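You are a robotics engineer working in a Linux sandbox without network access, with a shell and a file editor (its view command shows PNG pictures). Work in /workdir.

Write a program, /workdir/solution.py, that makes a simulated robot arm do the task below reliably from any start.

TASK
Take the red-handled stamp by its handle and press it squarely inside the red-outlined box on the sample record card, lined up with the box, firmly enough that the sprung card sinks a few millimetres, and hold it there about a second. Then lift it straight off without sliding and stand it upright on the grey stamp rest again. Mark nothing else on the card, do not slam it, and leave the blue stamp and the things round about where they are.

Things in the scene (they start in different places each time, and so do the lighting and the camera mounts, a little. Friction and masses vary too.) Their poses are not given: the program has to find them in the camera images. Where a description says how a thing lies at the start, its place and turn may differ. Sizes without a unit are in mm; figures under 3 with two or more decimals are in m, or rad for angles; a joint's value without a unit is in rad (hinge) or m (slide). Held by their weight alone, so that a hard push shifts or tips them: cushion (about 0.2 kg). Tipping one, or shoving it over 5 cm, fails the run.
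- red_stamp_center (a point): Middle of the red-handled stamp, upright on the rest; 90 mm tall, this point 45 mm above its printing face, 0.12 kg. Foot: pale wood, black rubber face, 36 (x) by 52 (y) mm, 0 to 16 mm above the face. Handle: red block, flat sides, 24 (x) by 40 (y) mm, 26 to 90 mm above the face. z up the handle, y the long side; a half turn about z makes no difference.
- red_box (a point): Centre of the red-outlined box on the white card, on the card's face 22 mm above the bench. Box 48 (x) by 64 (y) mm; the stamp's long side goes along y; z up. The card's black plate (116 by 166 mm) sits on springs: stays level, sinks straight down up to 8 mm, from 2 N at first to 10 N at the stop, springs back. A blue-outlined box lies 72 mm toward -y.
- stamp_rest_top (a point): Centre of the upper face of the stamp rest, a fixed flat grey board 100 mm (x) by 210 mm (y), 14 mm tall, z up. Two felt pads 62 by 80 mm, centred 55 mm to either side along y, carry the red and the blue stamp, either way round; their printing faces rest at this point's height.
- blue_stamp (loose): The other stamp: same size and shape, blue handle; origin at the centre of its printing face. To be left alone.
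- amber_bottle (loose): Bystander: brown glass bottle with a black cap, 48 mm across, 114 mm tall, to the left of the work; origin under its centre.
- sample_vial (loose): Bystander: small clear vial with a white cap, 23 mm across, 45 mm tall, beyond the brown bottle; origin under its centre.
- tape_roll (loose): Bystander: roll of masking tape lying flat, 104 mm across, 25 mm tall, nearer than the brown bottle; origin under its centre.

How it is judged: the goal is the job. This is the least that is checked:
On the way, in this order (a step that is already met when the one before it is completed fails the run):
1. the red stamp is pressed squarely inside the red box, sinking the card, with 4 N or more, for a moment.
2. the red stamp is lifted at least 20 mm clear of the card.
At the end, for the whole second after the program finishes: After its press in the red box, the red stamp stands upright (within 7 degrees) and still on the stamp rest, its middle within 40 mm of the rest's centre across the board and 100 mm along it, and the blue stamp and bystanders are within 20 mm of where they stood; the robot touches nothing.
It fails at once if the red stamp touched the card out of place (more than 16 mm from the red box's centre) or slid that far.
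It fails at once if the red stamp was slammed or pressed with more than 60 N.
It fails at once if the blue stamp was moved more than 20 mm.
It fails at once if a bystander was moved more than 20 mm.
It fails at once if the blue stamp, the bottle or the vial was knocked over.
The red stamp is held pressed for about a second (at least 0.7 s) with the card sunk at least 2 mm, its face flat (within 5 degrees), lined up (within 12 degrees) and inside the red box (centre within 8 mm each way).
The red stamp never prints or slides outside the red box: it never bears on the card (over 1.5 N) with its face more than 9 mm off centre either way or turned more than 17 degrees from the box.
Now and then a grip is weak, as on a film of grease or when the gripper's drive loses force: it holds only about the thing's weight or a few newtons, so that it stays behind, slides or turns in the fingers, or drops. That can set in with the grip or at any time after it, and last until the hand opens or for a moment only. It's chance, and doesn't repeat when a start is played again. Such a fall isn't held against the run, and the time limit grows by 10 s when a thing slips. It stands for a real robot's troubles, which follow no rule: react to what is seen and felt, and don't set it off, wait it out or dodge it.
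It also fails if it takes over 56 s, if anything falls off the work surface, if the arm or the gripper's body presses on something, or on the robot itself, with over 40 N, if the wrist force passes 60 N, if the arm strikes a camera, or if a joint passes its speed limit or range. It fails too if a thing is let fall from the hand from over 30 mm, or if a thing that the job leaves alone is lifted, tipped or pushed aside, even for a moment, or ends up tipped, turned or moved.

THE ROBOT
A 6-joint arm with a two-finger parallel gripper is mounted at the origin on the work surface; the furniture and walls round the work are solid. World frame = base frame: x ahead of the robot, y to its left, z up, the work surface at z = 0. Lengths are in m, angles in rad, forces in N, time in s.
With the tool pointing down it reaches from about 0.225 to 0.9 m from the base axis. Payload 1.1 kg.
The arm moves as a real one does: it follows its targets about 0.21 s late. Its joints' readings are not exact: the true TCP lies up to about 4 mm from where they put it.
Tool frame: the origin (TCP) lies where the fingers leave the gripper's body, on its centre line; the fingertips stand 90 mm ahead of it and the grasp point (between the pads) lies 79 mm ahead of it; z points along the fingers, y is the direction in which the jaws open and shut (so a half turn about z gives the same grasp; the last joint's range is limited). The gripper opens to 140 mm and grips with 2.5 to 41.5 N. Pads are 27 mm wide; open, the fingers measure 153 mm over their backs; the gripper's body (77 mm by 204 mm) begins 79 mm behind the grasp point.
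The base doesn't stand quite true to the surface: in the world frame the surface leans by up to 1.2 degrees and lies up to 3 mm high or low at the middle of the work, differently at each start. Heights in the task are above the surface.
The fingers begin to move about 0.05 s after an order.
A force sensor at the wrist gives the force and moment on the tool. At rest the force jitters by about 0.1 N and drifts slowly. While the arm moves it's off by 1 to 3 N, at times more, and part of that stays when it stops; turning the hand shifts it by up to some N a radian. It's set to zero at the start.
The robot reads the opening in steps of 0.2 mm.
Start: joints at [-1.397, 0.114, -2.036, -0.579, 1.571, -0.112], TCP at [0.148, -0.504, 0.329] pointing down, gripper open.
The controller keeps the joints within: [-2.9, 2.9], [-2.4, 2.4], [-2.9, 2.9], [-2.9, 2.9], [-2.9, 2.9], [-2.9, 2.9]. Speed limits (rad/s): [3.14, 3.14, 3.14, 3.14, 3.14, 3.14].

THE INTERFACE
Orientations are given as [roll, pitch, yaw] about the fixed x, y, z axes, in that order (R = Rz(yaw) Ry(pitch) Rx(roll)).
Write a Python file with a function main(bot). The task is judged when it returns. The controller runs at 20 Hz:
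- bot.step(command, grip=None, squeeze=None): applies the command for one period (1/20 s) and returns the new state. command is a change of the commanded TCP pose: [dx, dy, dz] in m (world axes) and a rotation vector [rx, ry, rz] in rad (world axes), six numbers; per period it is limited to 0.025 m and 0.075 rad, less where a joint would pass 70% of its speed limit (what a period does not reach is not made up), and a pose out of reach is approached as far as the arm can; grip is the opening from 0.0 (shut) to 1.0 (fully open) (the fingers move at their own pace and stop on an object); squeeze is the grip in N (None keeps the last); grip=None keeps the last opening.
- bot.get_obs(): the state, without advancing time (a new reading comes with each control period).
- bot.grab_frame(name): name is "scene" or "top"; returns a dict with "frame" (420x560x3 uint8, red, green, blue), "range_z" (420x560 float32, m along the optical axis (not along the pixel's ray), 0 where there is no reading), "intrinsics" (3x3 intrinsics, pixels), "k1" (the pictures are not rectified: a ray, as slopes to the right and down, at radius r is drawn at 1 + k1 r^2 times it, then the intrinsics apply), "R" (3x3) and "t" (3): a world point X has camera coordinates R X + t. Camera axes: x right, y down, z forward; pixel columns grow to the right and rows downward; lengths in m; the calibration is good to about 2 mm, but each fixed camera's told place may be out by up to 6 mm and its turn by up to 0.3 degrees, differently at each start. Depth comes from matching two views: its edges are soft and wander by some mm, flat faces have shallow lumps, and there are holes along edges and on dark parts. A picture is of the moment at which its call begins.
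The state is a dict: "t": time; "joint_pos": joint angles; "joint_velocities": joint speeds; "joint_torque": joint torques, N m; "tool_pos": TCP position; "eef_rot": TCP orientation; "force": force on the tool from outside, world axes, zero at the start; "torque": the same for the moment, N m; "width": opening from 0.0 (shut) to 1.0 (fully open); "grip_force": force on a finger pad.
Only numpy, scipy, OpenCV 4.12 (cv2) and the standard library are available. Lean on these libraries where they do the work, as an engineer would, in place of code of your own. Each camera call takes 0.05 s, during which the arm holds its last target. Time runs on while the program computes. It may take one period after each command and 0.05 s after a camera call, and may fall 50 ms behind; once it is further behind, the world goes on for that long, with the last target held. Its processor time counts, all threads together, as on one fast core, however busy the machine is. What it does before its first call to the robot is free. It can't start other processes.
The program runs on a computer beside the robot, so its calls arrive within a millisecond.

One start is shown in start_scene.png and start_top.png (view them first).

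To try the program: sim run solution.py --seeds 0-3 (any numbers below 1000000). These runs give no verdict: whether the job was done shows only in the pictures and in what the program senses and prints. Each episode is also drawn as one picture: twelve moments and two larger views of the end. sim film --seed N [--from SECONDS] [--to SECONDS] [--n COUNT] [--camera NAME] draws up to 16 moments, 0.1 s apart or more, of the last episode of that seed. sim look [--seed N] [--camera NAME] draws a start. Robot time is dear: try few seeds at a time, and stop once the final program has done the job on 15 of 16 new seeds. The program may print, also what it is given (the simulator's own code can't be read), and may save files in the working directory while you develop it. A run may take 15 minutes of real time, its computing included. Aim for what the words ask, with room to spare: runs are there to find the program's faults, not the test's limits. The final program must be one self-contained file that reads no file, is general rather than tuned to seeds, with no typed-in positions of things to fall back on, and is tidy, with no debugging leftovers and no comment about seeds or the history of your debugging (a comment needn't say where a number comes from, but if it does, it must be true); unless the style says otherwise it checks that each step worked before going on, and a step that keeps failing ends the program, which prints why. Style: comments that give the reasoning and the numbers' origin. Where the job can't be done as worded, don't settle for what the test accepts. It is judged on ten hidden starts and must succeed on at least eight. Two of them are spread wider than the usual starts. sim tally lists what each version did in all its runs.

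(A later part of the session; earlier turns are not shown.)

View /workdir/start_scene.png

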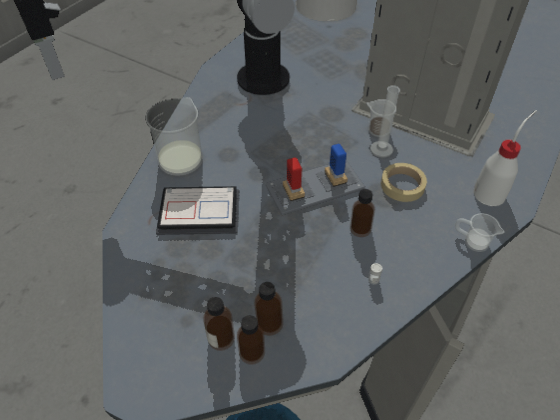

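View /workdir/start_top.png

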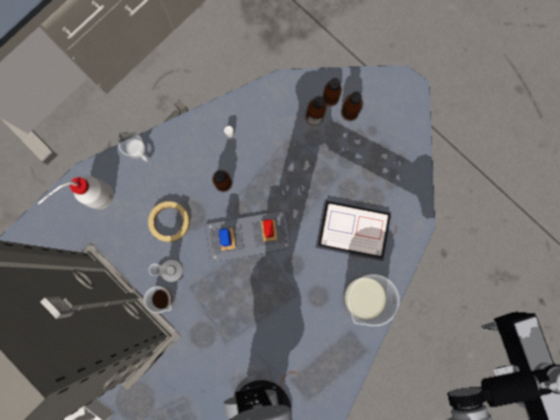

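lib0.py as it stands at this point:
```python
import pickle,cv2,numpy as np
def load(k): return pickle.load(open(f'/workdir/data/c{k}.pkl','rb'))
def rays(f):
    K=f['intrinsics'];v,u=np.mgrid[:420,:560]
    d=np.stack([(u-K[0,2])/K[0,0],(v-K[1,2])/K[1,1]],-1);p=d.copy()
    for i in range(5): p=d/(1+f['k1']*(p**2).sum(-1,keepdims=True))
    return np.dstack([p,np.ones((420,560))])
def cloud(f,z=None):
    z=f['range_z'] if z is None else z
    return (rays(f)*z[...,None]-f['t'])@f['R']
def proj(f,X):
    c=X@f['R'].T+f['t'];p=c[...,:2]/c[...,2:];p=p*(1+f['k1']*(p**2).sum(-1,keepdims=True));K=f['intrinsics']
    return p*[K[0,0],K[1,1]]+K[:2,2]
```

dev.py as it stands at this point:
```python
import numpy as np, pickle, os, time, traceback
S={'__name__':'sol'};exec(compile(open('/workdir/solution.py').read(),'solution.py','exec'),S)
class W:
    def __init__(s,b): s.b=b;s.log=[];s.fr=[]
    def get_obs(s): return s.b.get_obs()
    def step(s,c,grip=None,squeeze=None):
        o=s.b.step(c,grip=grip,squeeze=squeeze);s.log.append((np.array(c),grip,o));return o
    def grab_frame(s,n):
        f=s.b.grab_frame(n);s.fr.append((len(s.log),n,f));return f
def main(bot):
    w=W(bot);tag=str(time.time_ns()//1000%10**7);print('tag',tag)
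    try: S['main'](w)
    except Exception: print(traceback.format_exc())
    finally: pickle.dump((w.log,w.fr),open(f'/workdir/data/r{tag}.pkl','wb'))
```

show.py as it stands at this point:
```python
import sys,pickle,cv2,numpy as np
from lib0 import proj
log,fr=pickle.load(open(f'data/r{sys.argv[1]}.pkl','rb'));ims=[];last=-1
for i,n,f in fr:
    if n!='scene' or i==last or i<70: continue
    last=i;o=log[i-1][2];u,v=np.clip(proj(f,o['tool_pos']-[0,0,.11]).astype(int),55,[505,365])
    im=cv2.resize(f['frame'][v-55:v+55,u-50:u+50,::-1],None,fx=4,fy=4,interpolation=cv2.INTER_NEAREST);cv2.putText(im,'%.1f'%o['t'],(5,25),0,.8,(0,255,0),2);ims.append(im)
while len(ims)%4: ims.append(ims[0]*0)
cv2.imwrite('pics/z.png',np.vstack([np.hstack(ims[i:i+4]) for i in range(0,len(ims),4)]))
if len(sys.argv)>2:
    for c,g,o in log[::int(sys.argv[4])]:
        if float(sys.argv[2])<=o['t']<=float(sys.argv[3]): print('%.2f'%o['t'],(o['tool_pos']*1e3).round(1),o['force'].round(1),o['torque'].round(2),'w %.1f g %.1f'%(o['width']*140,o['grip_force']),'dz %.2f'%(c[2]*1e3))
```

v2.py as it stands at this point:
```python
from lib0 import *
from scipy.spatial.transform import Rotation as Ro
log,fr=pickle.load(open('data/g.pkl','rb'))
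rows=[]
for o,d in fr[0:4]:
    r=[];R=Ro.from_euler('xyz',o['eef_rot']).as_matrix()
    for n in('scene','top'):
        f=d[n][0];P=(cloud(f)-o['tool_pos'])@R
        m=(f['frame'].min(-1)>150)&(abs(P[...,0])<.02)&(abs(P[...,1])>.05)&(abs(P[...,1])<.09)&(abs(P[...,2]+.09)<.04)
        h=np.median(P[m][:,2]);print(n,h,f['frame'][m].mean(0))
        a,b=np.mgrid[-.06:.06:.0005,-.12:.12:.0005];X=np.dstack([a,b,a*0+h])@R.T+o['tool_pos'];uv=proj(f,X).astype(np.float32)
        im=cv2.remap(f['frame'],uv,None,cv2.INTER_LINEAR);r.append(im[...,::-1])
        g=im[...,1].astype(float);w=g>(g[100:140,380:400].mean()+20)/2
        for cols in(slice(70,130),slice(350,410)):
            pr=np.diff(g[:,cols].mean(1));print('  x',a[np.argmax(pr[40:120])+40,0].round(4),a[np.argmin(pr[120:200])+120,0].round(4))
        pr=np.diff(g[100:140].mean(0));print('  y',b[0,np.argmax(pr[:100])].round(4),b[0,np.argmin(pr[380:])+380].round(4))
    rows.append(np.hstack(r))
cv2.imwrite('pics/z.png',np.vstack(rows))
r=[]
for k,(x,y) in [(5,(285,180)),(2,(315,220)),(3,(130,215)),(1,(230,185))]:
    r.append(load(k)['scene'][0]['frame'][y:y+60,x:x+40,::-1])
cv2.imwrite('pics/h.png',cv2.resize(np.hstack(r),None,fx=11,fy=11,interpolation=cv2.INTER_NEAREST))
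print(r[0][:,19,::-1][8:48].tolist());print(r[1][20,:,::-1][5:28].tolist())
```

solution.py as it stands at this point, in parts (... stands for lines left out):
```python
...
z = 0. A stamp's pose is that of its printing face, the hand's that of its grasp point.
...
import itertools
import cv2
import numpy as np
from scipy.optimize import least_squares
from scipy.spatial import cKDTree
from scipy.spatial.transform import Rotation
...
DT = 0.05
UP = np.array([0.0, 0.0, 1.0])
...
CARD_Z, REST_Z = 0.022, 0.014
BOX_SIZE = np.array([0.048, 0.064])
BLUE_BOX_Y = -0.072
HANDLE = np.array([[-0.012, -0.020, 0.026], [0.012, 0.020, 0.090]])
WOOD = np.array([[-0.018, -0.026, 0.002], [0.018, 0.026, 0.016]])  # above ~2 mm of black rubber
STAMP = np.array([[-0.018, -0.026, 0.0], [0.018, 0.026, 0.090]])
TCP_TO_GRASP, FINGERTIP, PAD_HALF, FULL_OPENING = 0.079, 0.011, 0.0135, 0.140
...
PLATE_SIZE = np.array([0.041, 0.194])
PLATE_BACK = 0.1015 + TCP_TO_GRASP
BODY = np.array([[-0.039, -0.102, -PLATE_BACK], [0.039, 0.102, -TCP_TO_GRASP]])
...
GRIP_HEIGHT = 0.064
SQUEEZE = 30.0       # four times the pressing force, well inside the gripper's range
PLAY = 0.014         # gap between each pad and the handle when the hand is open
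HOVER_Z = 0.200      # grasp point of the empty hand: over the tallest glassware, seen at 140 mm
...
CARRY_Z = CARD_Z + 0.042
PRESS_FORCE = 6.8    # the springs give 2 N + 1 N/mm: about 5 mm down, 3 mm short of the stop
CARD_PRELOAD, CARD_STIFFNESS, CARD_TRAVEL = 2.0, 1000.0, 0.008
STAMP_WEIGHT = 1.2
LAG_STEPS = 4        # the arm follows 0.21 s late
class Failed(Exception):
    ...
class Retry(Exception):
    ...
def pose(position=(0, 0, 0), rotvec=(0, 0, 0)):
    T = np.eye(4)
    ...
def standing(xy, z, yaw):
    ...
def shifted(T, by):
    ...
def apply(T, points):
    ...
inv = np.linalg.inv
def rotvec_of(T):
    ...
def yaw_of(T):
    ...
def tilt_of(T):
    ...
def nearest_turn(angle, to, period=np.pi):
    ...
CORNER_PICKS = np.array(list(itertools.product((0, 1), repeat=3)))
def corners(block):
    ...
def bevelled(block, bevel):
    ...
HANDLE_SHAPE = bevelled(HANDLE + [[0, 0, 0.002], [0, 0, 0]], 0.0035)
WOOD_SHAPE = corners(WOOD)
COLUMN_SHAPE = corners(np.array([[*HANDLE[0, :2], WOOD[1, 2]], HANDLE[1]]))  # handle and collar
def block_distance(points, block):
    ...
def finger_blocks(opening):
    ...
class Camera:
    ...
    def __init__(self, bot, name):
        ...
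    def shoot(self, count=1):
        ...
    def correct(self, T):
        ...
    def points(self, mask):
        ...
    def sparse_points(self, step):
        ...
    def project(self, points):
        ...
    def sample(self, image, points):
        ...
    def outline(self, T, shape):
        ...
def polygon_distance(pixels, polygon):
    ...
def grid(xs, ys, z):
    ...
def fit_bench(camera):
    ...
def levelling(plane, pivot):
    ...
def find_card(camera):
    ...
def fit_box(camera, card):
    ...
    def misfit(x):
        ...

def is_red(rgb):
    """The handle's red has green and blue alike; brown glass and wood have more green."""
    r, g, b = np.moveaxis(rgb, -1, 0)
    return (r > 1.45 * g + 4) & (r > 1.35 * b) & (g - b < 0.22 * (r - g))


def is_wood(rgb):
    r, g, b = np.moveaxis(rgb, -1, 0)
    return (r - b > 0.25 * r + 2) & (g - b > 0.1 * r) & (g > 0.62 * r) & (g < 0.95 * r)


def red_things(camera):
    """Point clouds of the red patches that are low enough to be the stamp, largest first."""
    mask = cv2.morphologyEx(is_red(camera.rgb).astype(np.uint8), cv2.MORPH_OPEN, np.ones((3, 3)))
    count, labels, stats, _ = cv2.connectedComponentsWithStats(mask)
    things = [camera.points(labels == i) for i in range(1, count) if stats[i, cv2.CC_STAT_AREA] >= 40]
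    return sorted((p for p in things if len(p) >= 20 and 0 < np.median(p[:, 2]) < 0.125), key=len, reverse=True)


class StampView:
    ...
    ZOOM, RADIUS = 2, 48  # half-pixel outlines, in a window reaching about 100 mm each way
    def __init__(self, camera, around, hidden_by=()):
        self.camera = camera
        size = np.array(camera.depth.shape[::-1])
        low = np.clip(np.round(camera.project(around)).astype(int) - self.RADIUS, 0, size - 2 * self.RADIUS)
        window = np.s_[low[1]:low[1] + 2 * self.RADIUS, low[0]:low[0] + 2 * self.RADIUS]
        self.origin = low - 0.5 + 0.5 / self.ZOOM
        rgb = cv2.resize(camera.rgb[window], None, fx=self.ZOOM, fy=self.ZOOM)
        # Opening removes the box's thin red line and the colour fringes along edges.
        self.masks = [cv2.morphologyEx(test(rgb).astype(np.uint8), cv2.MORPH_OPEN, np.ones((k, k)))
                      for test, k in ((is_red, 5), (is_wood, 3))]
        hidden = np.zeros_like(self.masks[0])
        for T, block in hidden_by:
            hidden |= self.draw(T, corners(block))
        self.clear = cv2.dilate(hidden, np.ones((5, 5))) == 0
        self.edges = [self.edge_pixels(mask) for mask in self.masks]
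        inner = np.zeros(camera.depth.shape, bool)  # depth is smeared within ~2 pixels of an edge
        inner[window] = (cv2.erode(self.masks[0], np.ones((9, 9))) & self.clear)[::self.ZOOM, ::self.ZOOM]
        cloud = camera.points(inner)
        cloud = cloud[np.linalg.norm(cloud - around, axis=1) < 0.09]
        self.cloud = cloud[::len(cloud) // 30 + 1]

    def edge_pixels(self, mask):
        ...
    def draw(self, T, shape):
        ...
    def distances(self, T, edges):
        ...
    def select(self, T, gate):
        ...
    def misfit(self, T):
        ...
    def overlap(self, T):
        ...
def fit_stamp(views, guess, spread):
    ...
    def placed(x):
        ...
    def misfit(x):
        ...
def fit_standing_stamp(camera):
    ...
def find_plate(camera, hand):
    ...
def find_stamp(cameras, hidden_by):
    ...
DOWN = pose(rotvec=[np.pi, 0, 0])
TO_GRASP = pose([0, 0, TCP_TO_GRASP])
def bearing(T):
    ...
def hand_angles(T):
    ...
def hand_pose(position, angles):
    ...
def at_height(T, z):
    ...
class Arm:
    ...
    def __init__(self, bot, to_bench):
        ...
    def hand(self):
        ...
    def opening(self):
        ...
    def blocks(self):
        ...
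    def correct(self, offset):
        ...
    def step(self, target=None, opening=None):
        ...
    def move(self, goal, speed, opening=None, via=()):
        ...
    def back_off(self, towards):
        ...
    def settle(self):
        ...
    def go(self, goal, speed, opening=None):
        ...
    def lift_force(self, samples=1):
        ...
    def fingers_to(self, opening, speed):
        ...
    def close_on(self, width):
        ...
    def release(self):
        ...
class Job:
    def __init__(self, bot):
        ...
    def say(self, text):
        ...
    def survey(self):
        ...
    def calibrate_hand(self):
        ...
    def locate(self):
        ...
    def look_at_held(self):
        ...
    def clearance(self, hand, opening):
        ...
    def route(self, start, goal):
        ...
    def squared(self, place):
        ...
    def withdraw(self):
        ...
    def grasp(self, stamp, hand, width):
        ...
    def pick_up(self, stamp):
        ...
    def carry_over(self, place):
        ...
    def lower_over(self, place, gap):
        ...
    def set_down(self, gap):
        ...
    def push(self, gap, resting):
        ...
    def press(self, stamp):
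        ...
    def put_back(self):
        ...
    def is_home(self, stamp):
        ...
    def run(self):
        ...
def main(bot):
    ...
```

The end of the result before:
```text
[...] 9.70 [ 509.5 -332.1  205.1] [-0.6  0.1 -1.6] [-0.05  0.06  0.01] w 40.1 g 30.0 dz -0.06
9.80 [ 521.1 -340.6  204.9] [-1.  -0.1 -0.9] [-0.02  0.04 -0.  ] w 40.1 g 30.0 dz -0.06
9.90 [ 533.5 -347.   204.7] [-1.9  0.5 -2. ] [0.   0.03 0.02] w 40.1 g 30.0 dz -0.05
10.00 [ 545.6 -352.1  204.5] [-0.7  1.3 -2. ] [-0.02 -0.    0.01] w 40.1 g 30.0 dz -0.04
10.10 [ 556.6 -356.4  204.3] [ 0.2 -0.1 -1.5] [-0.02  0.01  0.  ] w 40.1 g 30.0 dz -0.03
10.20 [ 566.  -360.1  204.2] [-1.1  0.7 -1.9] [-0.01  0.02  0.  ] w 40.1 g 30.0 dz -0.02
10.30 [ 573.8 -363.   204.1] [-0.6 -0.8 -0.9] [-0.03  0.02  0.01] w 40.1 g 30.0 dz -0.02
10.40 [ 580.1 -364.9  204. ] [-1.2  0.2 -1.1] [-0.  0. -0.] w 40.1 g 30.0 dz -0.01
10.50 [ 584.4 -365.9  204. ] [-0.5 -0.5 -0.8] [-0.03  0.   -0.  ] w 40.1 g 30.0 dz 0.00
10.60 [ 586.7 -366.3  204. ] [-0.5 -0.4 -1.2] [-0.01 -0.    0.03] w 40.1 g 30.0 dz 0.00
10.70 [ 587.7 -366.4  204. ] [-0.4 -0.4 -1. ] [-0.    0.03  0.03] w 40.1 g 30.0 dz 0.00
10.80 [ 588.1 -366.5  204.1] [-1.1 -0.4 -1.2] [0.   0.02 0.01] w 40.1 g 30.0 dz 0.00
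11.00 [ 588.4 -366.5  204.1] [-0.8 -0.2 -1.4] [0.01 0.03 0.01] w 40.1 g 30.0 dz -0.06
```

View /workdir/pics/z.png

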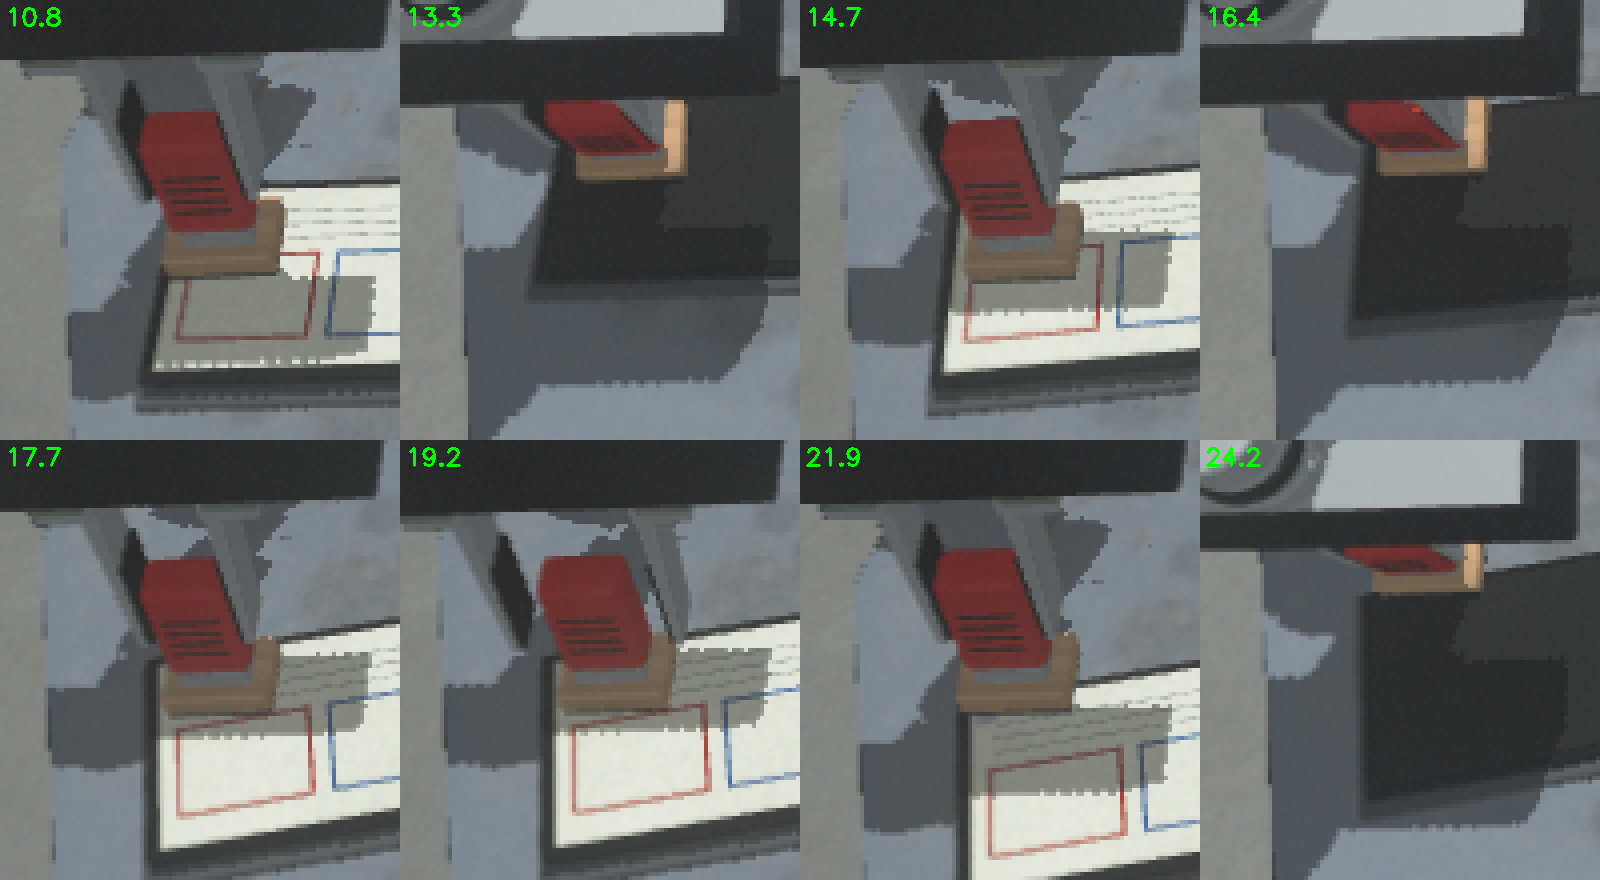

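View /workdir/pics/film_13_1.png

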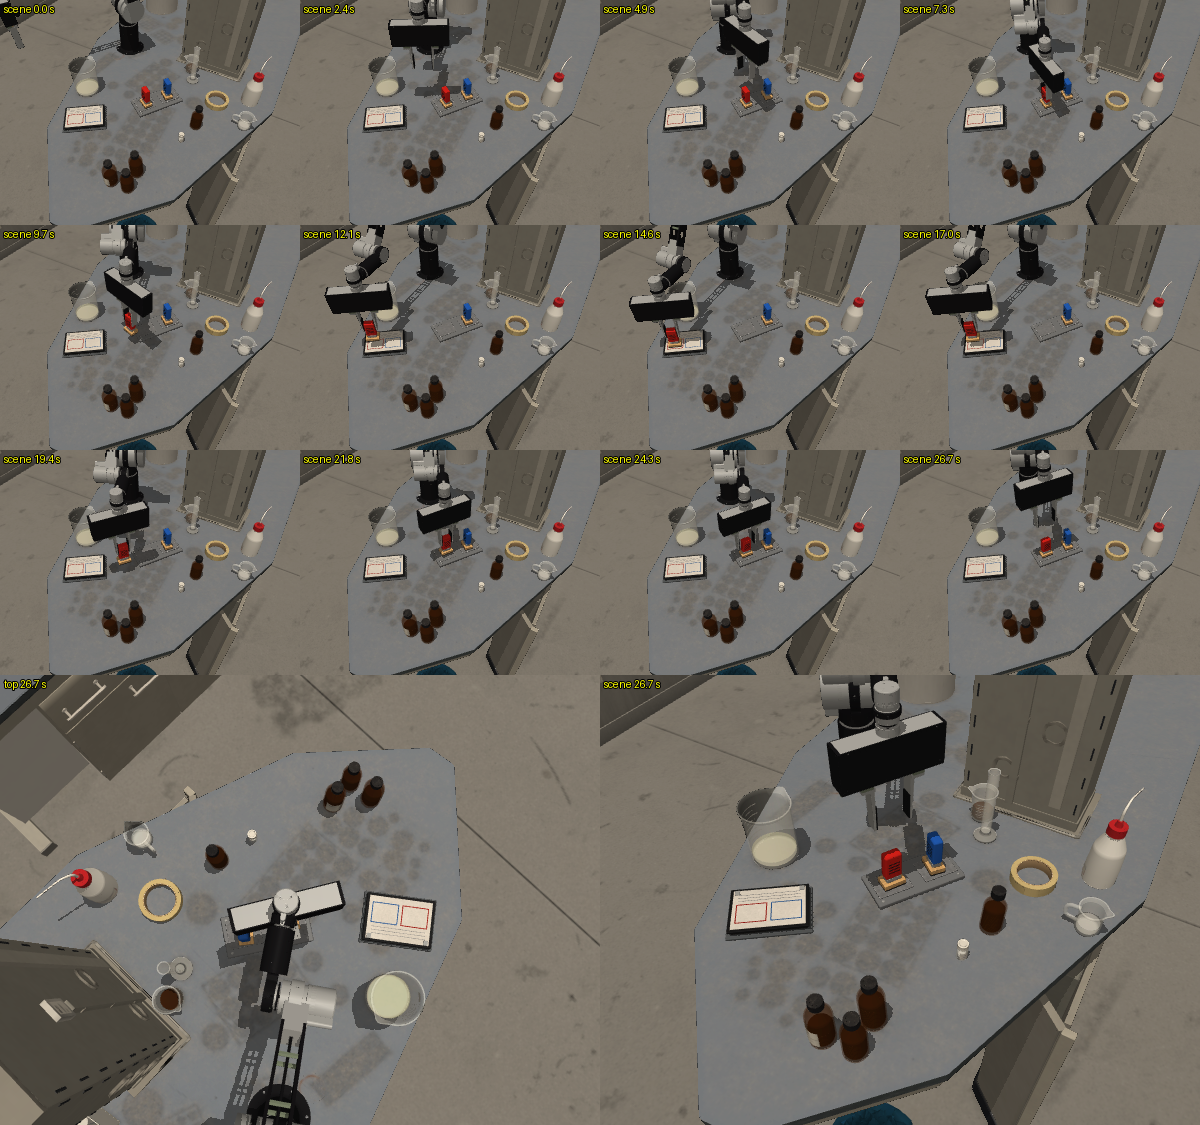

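```bash
cd /workdir; python3 - <<'E'
s=open('solution.py').read()
s=s.replace('''def is_wood(rgb):
    r, g, b = np.moveaxis(rgb, -1, 0)
    return (r - b > 0.25 * r + 2) & (g - b > 0.1 * r) & (g > 0.62 * r) & (g < 0.95 * r)
''','''def handle_mask(rgb, zoom=1):
    """Solid patches of the handle's red, in a picture enlarged by `zoom`."""
    red = is_red(rgb).astype(np.uint8)
    # The black ribs on the handle's broad faces count as handle; white paper between red does not.
    gaps = cv2.morphologyEx(red, cv2.MORPH_CLOSE, np.ones((4 * zoom + 1,) * 2))
    red |= gaps & (rgb[..., 1] < 70)
    # Opening removes the box's thin red line. The handle is convex, so any notch left is filled.
    red = cv2.morphologyEx(red, cv2.MORPH_OPEN, np.ones((2 * zoom + 1,) * 2))
    for contour in cv2.findContours(red, cv2.RETR_EXTERNAL, cv2.CHAIN_APPROX_SIMPLE)[0]:
        cv2.fillConvexPoly(red, cv2.convexHull(contour), 1)
    return red


def wood_mask(rgb):
    r, g, b = np.moveaxis(rgb, -1, 0)
    wood = (r - b > 0.25 * r + 2) & (g - b > 0.1 * r) & (g > 0.62 * r) & (g < 0.95 * r)
    return cv2.morphologyEx(wood.astype(np.uint8), cv2.MORPH_OPEN, np.ones((3, 3)))
''')
s=s.replace('''    mask = cv2.morphologyEx(is_red(camera.rgb).astype(np.uint8), cv2.MORPH_OPEN, np.ones((3, 3)))
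    count, labels, stats, _ = cv2.connectedComponentsWithStats(mask)''','''    count, labels, stats, _ = cv2.connectedComponentsWithStats(handle_mask(camera.rgb))''')
a=s.index("        # Opening removes the box's thin red line and the colour");b=s.index("        hidden = np.zeros_like")
s=s[:a]+"        self.masks = handle_mask(rgb, self.ZOOM), wood_mask(rgb)\n"+s[b:]
open('solution.py','w').write(s)
E
cat > rp.py <<'E'
import sys,pickle
from solution import *
np.set_printoptions(precision=1,suppress=True)
class RB:
    def __init__(s,tag): s.log,s.fr=pickle.load(open(f'data/r{tag}.pkl','rb'));s.k=0
    def grab_frame(s,n):
        i,m,f=s.fr[s.k];assert m==n;s.k+=1;return f
    def get_obs(s): return s.log[0][2]
def ov(v,T):
    c=v.camera;lo=np.round(v.origin+.25).astype(int);im=cv2.resize(c.rgb[lo[1]:lo[1]+96,lo[0]:lo[0]+96,::-1].astype(np.uint8),None,fx=5,fy=5,interpolation=cv2.INTER_NEAREST)
    for e,col in zip(v.edges,((0,255,0),(255,255,0))):
        for p in e: cv2.circle(im,tuple(np.round((p-lo+.5)*5).astype(int).tolist()),1,col,-1)
    for b in(HANDLE_SHAPE,WOOD_SHAPE): cv2.polylines(im,[np.round(((c.outline(T,b)-lo+.5)*5-.5)*16).astype(np.int32)],True,(255,0,255),1,cv2.LINE_AA,4)
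    return im
def sheet(ims):
    while len(ims)%4: ims.append(ims[0]*0)
    cv2.imwrite('pics/z.png',np.vstack([np.hstack(ims[i:i+4]) for i in range(0,len(ims),4)]))
def setup(tag):
    b=RB(tag);j=Job(b);j.arm.state=b.log[b.fr[b.k][0]-1][2];o=[]
    for c in j.cameras: c.shoot(2);o.append(find_plate(c,j.arm.hand))
    j.arm.correct(np.mean([x for x in o if x is not None],0));return b,j
if __name__=='__main__':
  ims=[]
  for tag in sys.argv[1:]:
    b,j=setup(tag)
    while b.k<len(b.fr):
        if b.fr[b.k][1]!='scene': b.k+=1;continue
        j.arm.state=b.log[b.fr[b.k][0]-1][2];j.scene.shoot(2);j.in_hand=pose([0,0,GRIP_HEIGHT])@DOWN
        if j.arm.state['grip_force']<1: continue
        ex=j.arm.hand@j.in_hand;v=StampView(j.scene,apply(ex,.04*UP),j.arm.blocks())
        for sp in([.005,.005,.01,0,.2,0],[.003]*3+[0]*3):
            T,m=fit_stamp([v],ex,sp);e=inv(ex)@T;print(round(j.arm.state['t'],1),e[:3,3]*1e3,np.degrees(rotvec_of(e)),round(m,2),end=' | ')
        print(len(v.cloud),np.median(block_distance(apply(inv(T),v.cloud),HANDLE)).round(4));ims.append(ov(v,T))
  sheet(ims[:16])
E
python3 rp.py 7124591 7061712
```

View /workdir/pics/z.png

```text
10.8 [-1.9 -0.5 -2. ] [0.  1.3 0. ] 0.85 | 10.8 [-0.7 -0.2 -1. ] [-0. -0. -0.] 0.85 | 29 0.0
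13.3 [ 0.1  1.2 -0.4] [-0.  -0.4  0. ] 0.65 | 13.3 [ 0.1  1.2 -0.2] [-0. -0. -0.] 0.65 | 0 nan
14.7 [-3.8 -0.8 -1.8] [-0.   2.8 -0. ] 0.84 | 14.7 [-1.6 -0.3 -0.1] [-0. -0. -0.] 0.84 | 30 0.0001
16.4 [-0.8  1.3 -0.3] [-0.   0.6 -0. ] 0.59 | 16.4 [-0.6  1.4 -0. ] [-0. -0.  0.] 0.6 | 0 nan
17.7 [-2.6 -0.4 -0.5] [0.  2.4 0. ] 0.83 | 17.7 [-0.5  0.   1.1] [0. 0. 0.] 0.83 | 30 0.0004
21.9 [ 1.3 -1.   3.6] [0.  1.2 0. ] 0.84 | 21.9 [ 2.1 -0.8  4.2] [-0. -0. -0.] 0.84 | 29 0.0002
24.2 [0. 0. 0.] [-0.  0.  0.] 0.0 | 24.2 [0. 0. 0.] [-0.  0.  0.] 0.0 | 0 nan
12.3 [ 1.5  0.5 -1.4] [0.  0.4 0. ] 0.89 | 12.3 [ 2.   0.6 -1.3] [0. 0. 0.] 0.88 | 29 0.0001
13.6 [ 1.7  0.3 -0.7] [-0.  1.  0.] 0.89 | 13.6 [ 2.7  1.1 -0.7] [-0. -0.  0.] 0.86 | 29 0.0001
20.8 [-0.8 -0.3 -0.7] [0.  2.2 0. ] 0.88 | 20.8 [ 1.3 -0.1 -0.5] [0. 0. 0.] 0.86 | 29 0.0002
22.2 [ 1.2  1.  -1.4] [-0.  -0.6  0. ] 0.86 | 22.2 [ 0.6  1.2 -1.4] [-0. -0.  0.] 0.88 | 30 -0.0
numpy/_core/fromnumeric.py:3860: RuntimeWarning: Mean of empty slice.
  return _methods._mean(a, axis=axis, dtype=dtype,
numpy/_core/_methods.py:144: RuntimeWarning: invalid value encountered in scalar divide
  ret = ret.dtype.type(ret / rcount)
```

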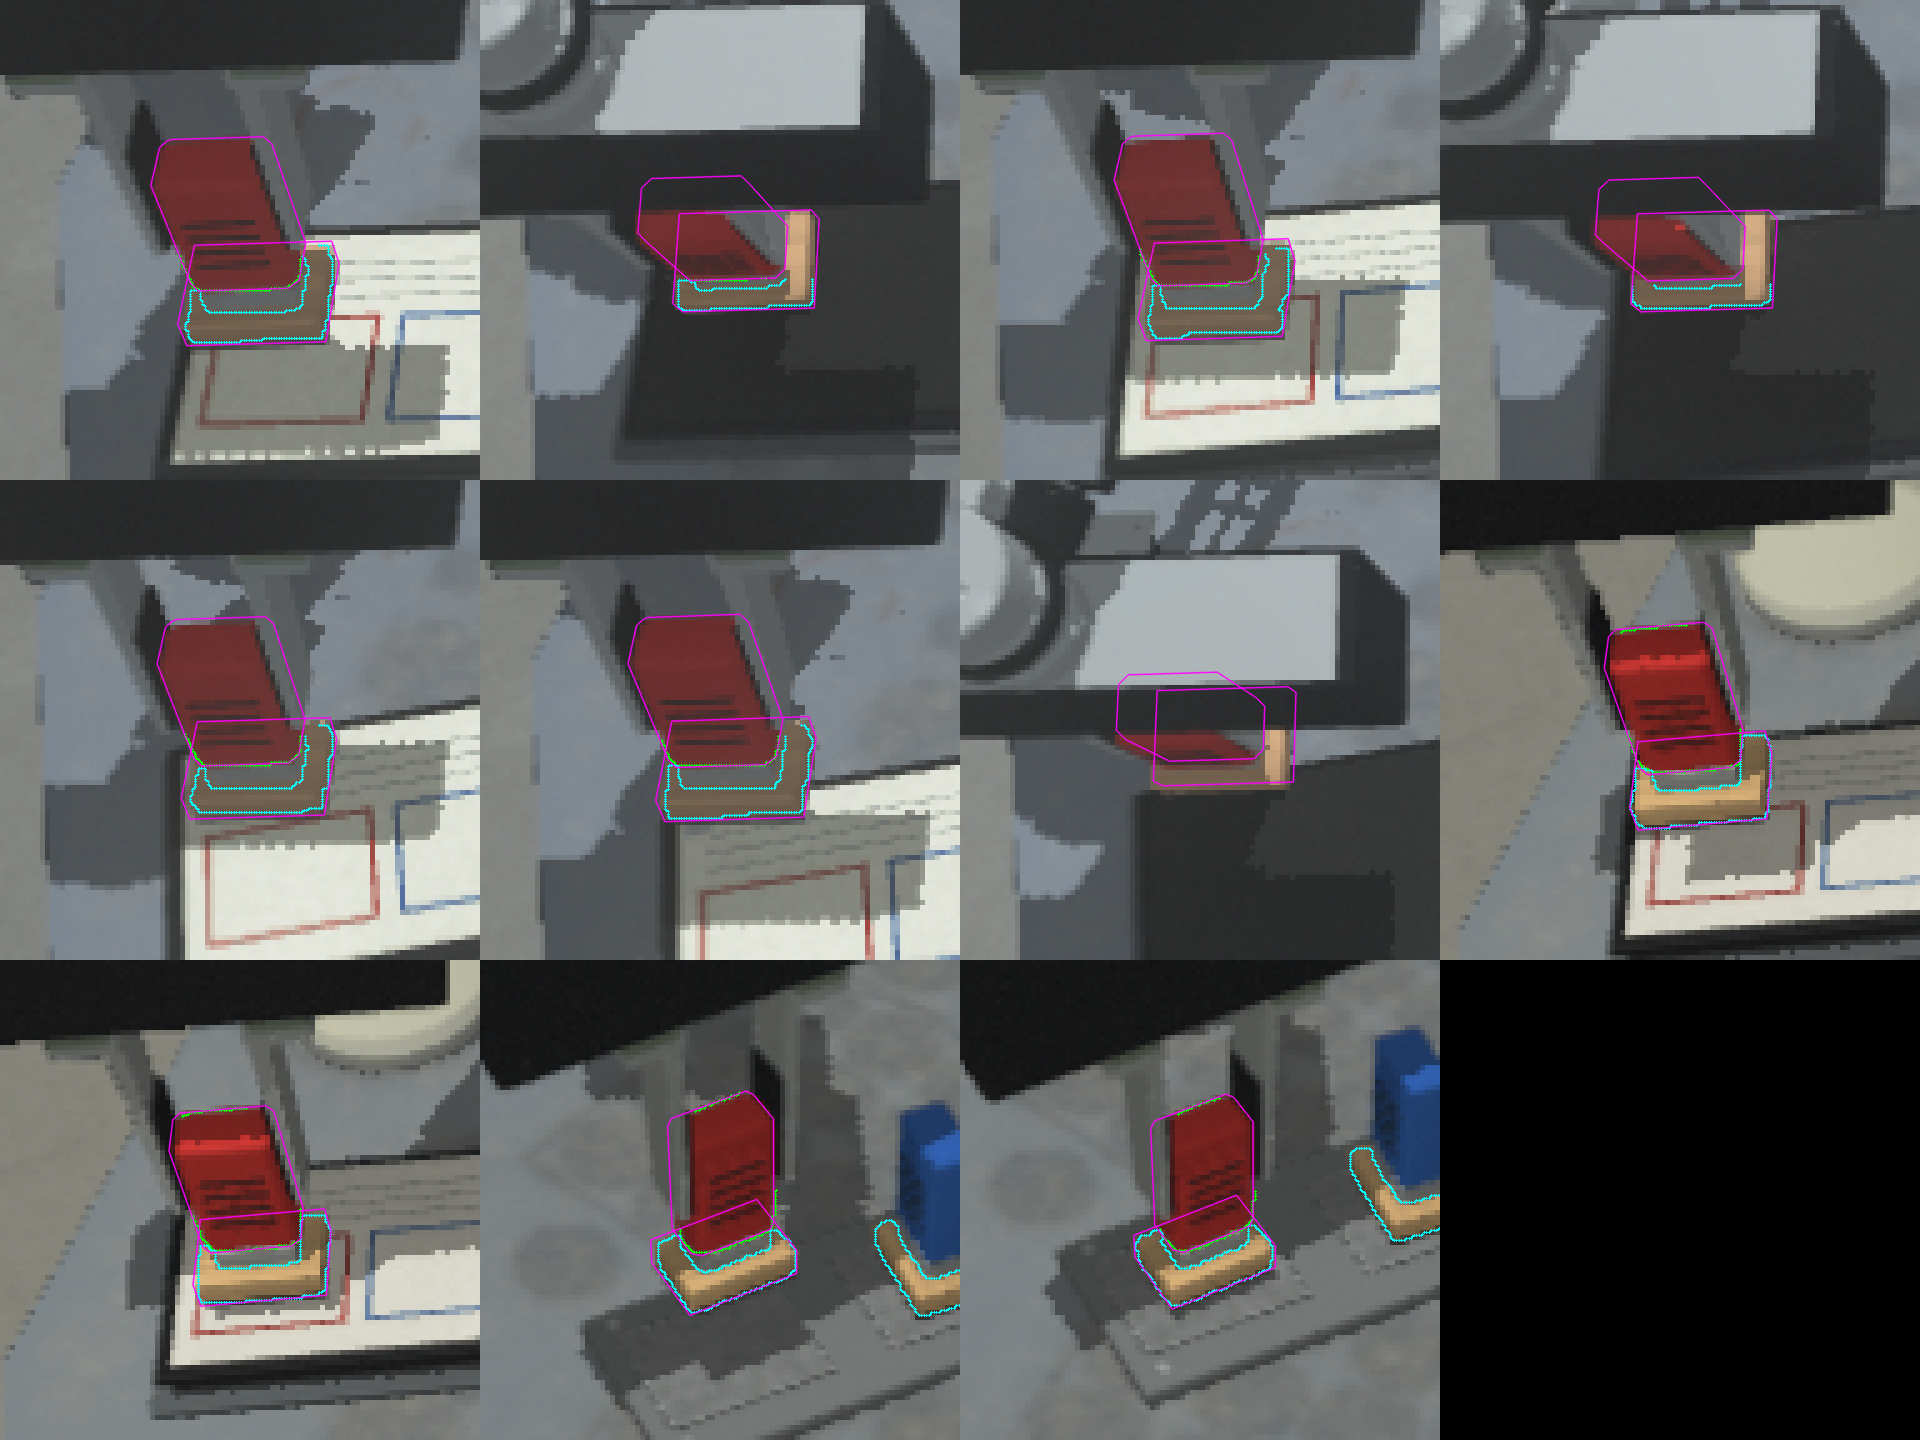

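```bash
cd /workdir; cat > v2.py <<'E'
from lib0 import *
from scipy.spatial.transform import Rotation as Ro
from scipy.optimize import least_squares
log,fr=pickle.load(open('data/g.pkl','rb'))
im=np.full((3,1000,600,3),255,np.uint8)
for (o,d),col in zip(fr,[(255,0,0),(255,0,0),None,(0,0,255),(0,160,0)]):
    if col is None: continue
    R=Ro.from_euler('xyz',o['eef_rot']).as_matrix()
    for n in('scene','top'):
        f=d[n][0];W=cloud(f);z=f['range_z'];m=(z>0)&(W[...,2]>.13)&(cv2.morphologyEx(z,cv2.MORPH_GRADIENT,np.ones((3,3)))<.02);P=(W[m]-o['tool_pos'])@R-[0,0,.079]
        P=P[(abs(P[:,:2])<.149).all(1)&(P[:,2]>-.47)&(P[:,2]<.02)]
        for k in(0,1): im[k][((P[:,2]+.48)*2000).astype(int).clip(0,999),((P[:,k]+.15)*2000).astype(int)]=col
        Q=P[P[:,2]>-.185];im[2][((Q[:,1]+.25)*2000).astype(int),((Q[:,0]+.15)*2000).astype(int)]=col
im=np.hstack(list(im));im=cv2.erode(im,np.ones((2,2)))
for y in range(60,1000,100): cv2.line(im,(0,y),(1200,y),(200,200,200));cv2.putText(im,str(int(y/2-480)),(0,y),0,.5,0)
for x in range(0,1800,100): cv2.line(im,(x,0),(x,1000),(200,200,200))
cv2.imwrite('pics/h.png',im)
# kinematics
O=[o for p,o in log[::3]]
q=np.array([o['joint_pos'] for o in O]);P=np.array([o['tool_pos'] for o in O]);Z=Ro.from_euler('xyz',[o['eef_rot'] for o in O]).as_matrix()[:,:,2]
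print(q[[0,30,-1]].round(2),Z[-1])
def fk(x,q):
    h,a,b,c,off,L,p1,p2=x;e=np.c_[np.cos(q[:,0]),np.sin(q[:,0]),0*q[:,0]];n=np.c_[-e[:,1],e[:,0],e[:,2]];u=np.array([0,0,1.])
    D=lambda t:np.sin(t)[:,None]*e+np.cos(t)[:,None]*u
    t1=q[:,1]+p1;t2=q[:,1]-q[:,2]+p2;t3=q[:,1]-q[:,2]+q[:,3]
    return h*u+a*D(t1)+b*D(t2)+c*D(t3)+off*n+L*Z
r=least_squares(lambda x:(fk(x,q)-P).ravel(),[.2,.4,.4,.1,.06,.2,0,0]);print(r.x.round(4),abs(r.fun).max())
E
python3 v2.py
```

View /workdir/pics/h.png

```text
[[-1.4   0.11 -2.04 -0.58  1.57 -0.11]
 [-0.3   0.31 -2.12 -0.86  1.57 -0.3 ]
 [-0.49  0.61 -1.3   0.2   1.3  -0.42]] [-5.62782137e-01 -2.03453190e-04 -8.26605241e-01]
[0.2455 0.4367 0.3802 0.1538 0.0587 0.1427 0.     0.    ] 9.437739478812546e-11
```

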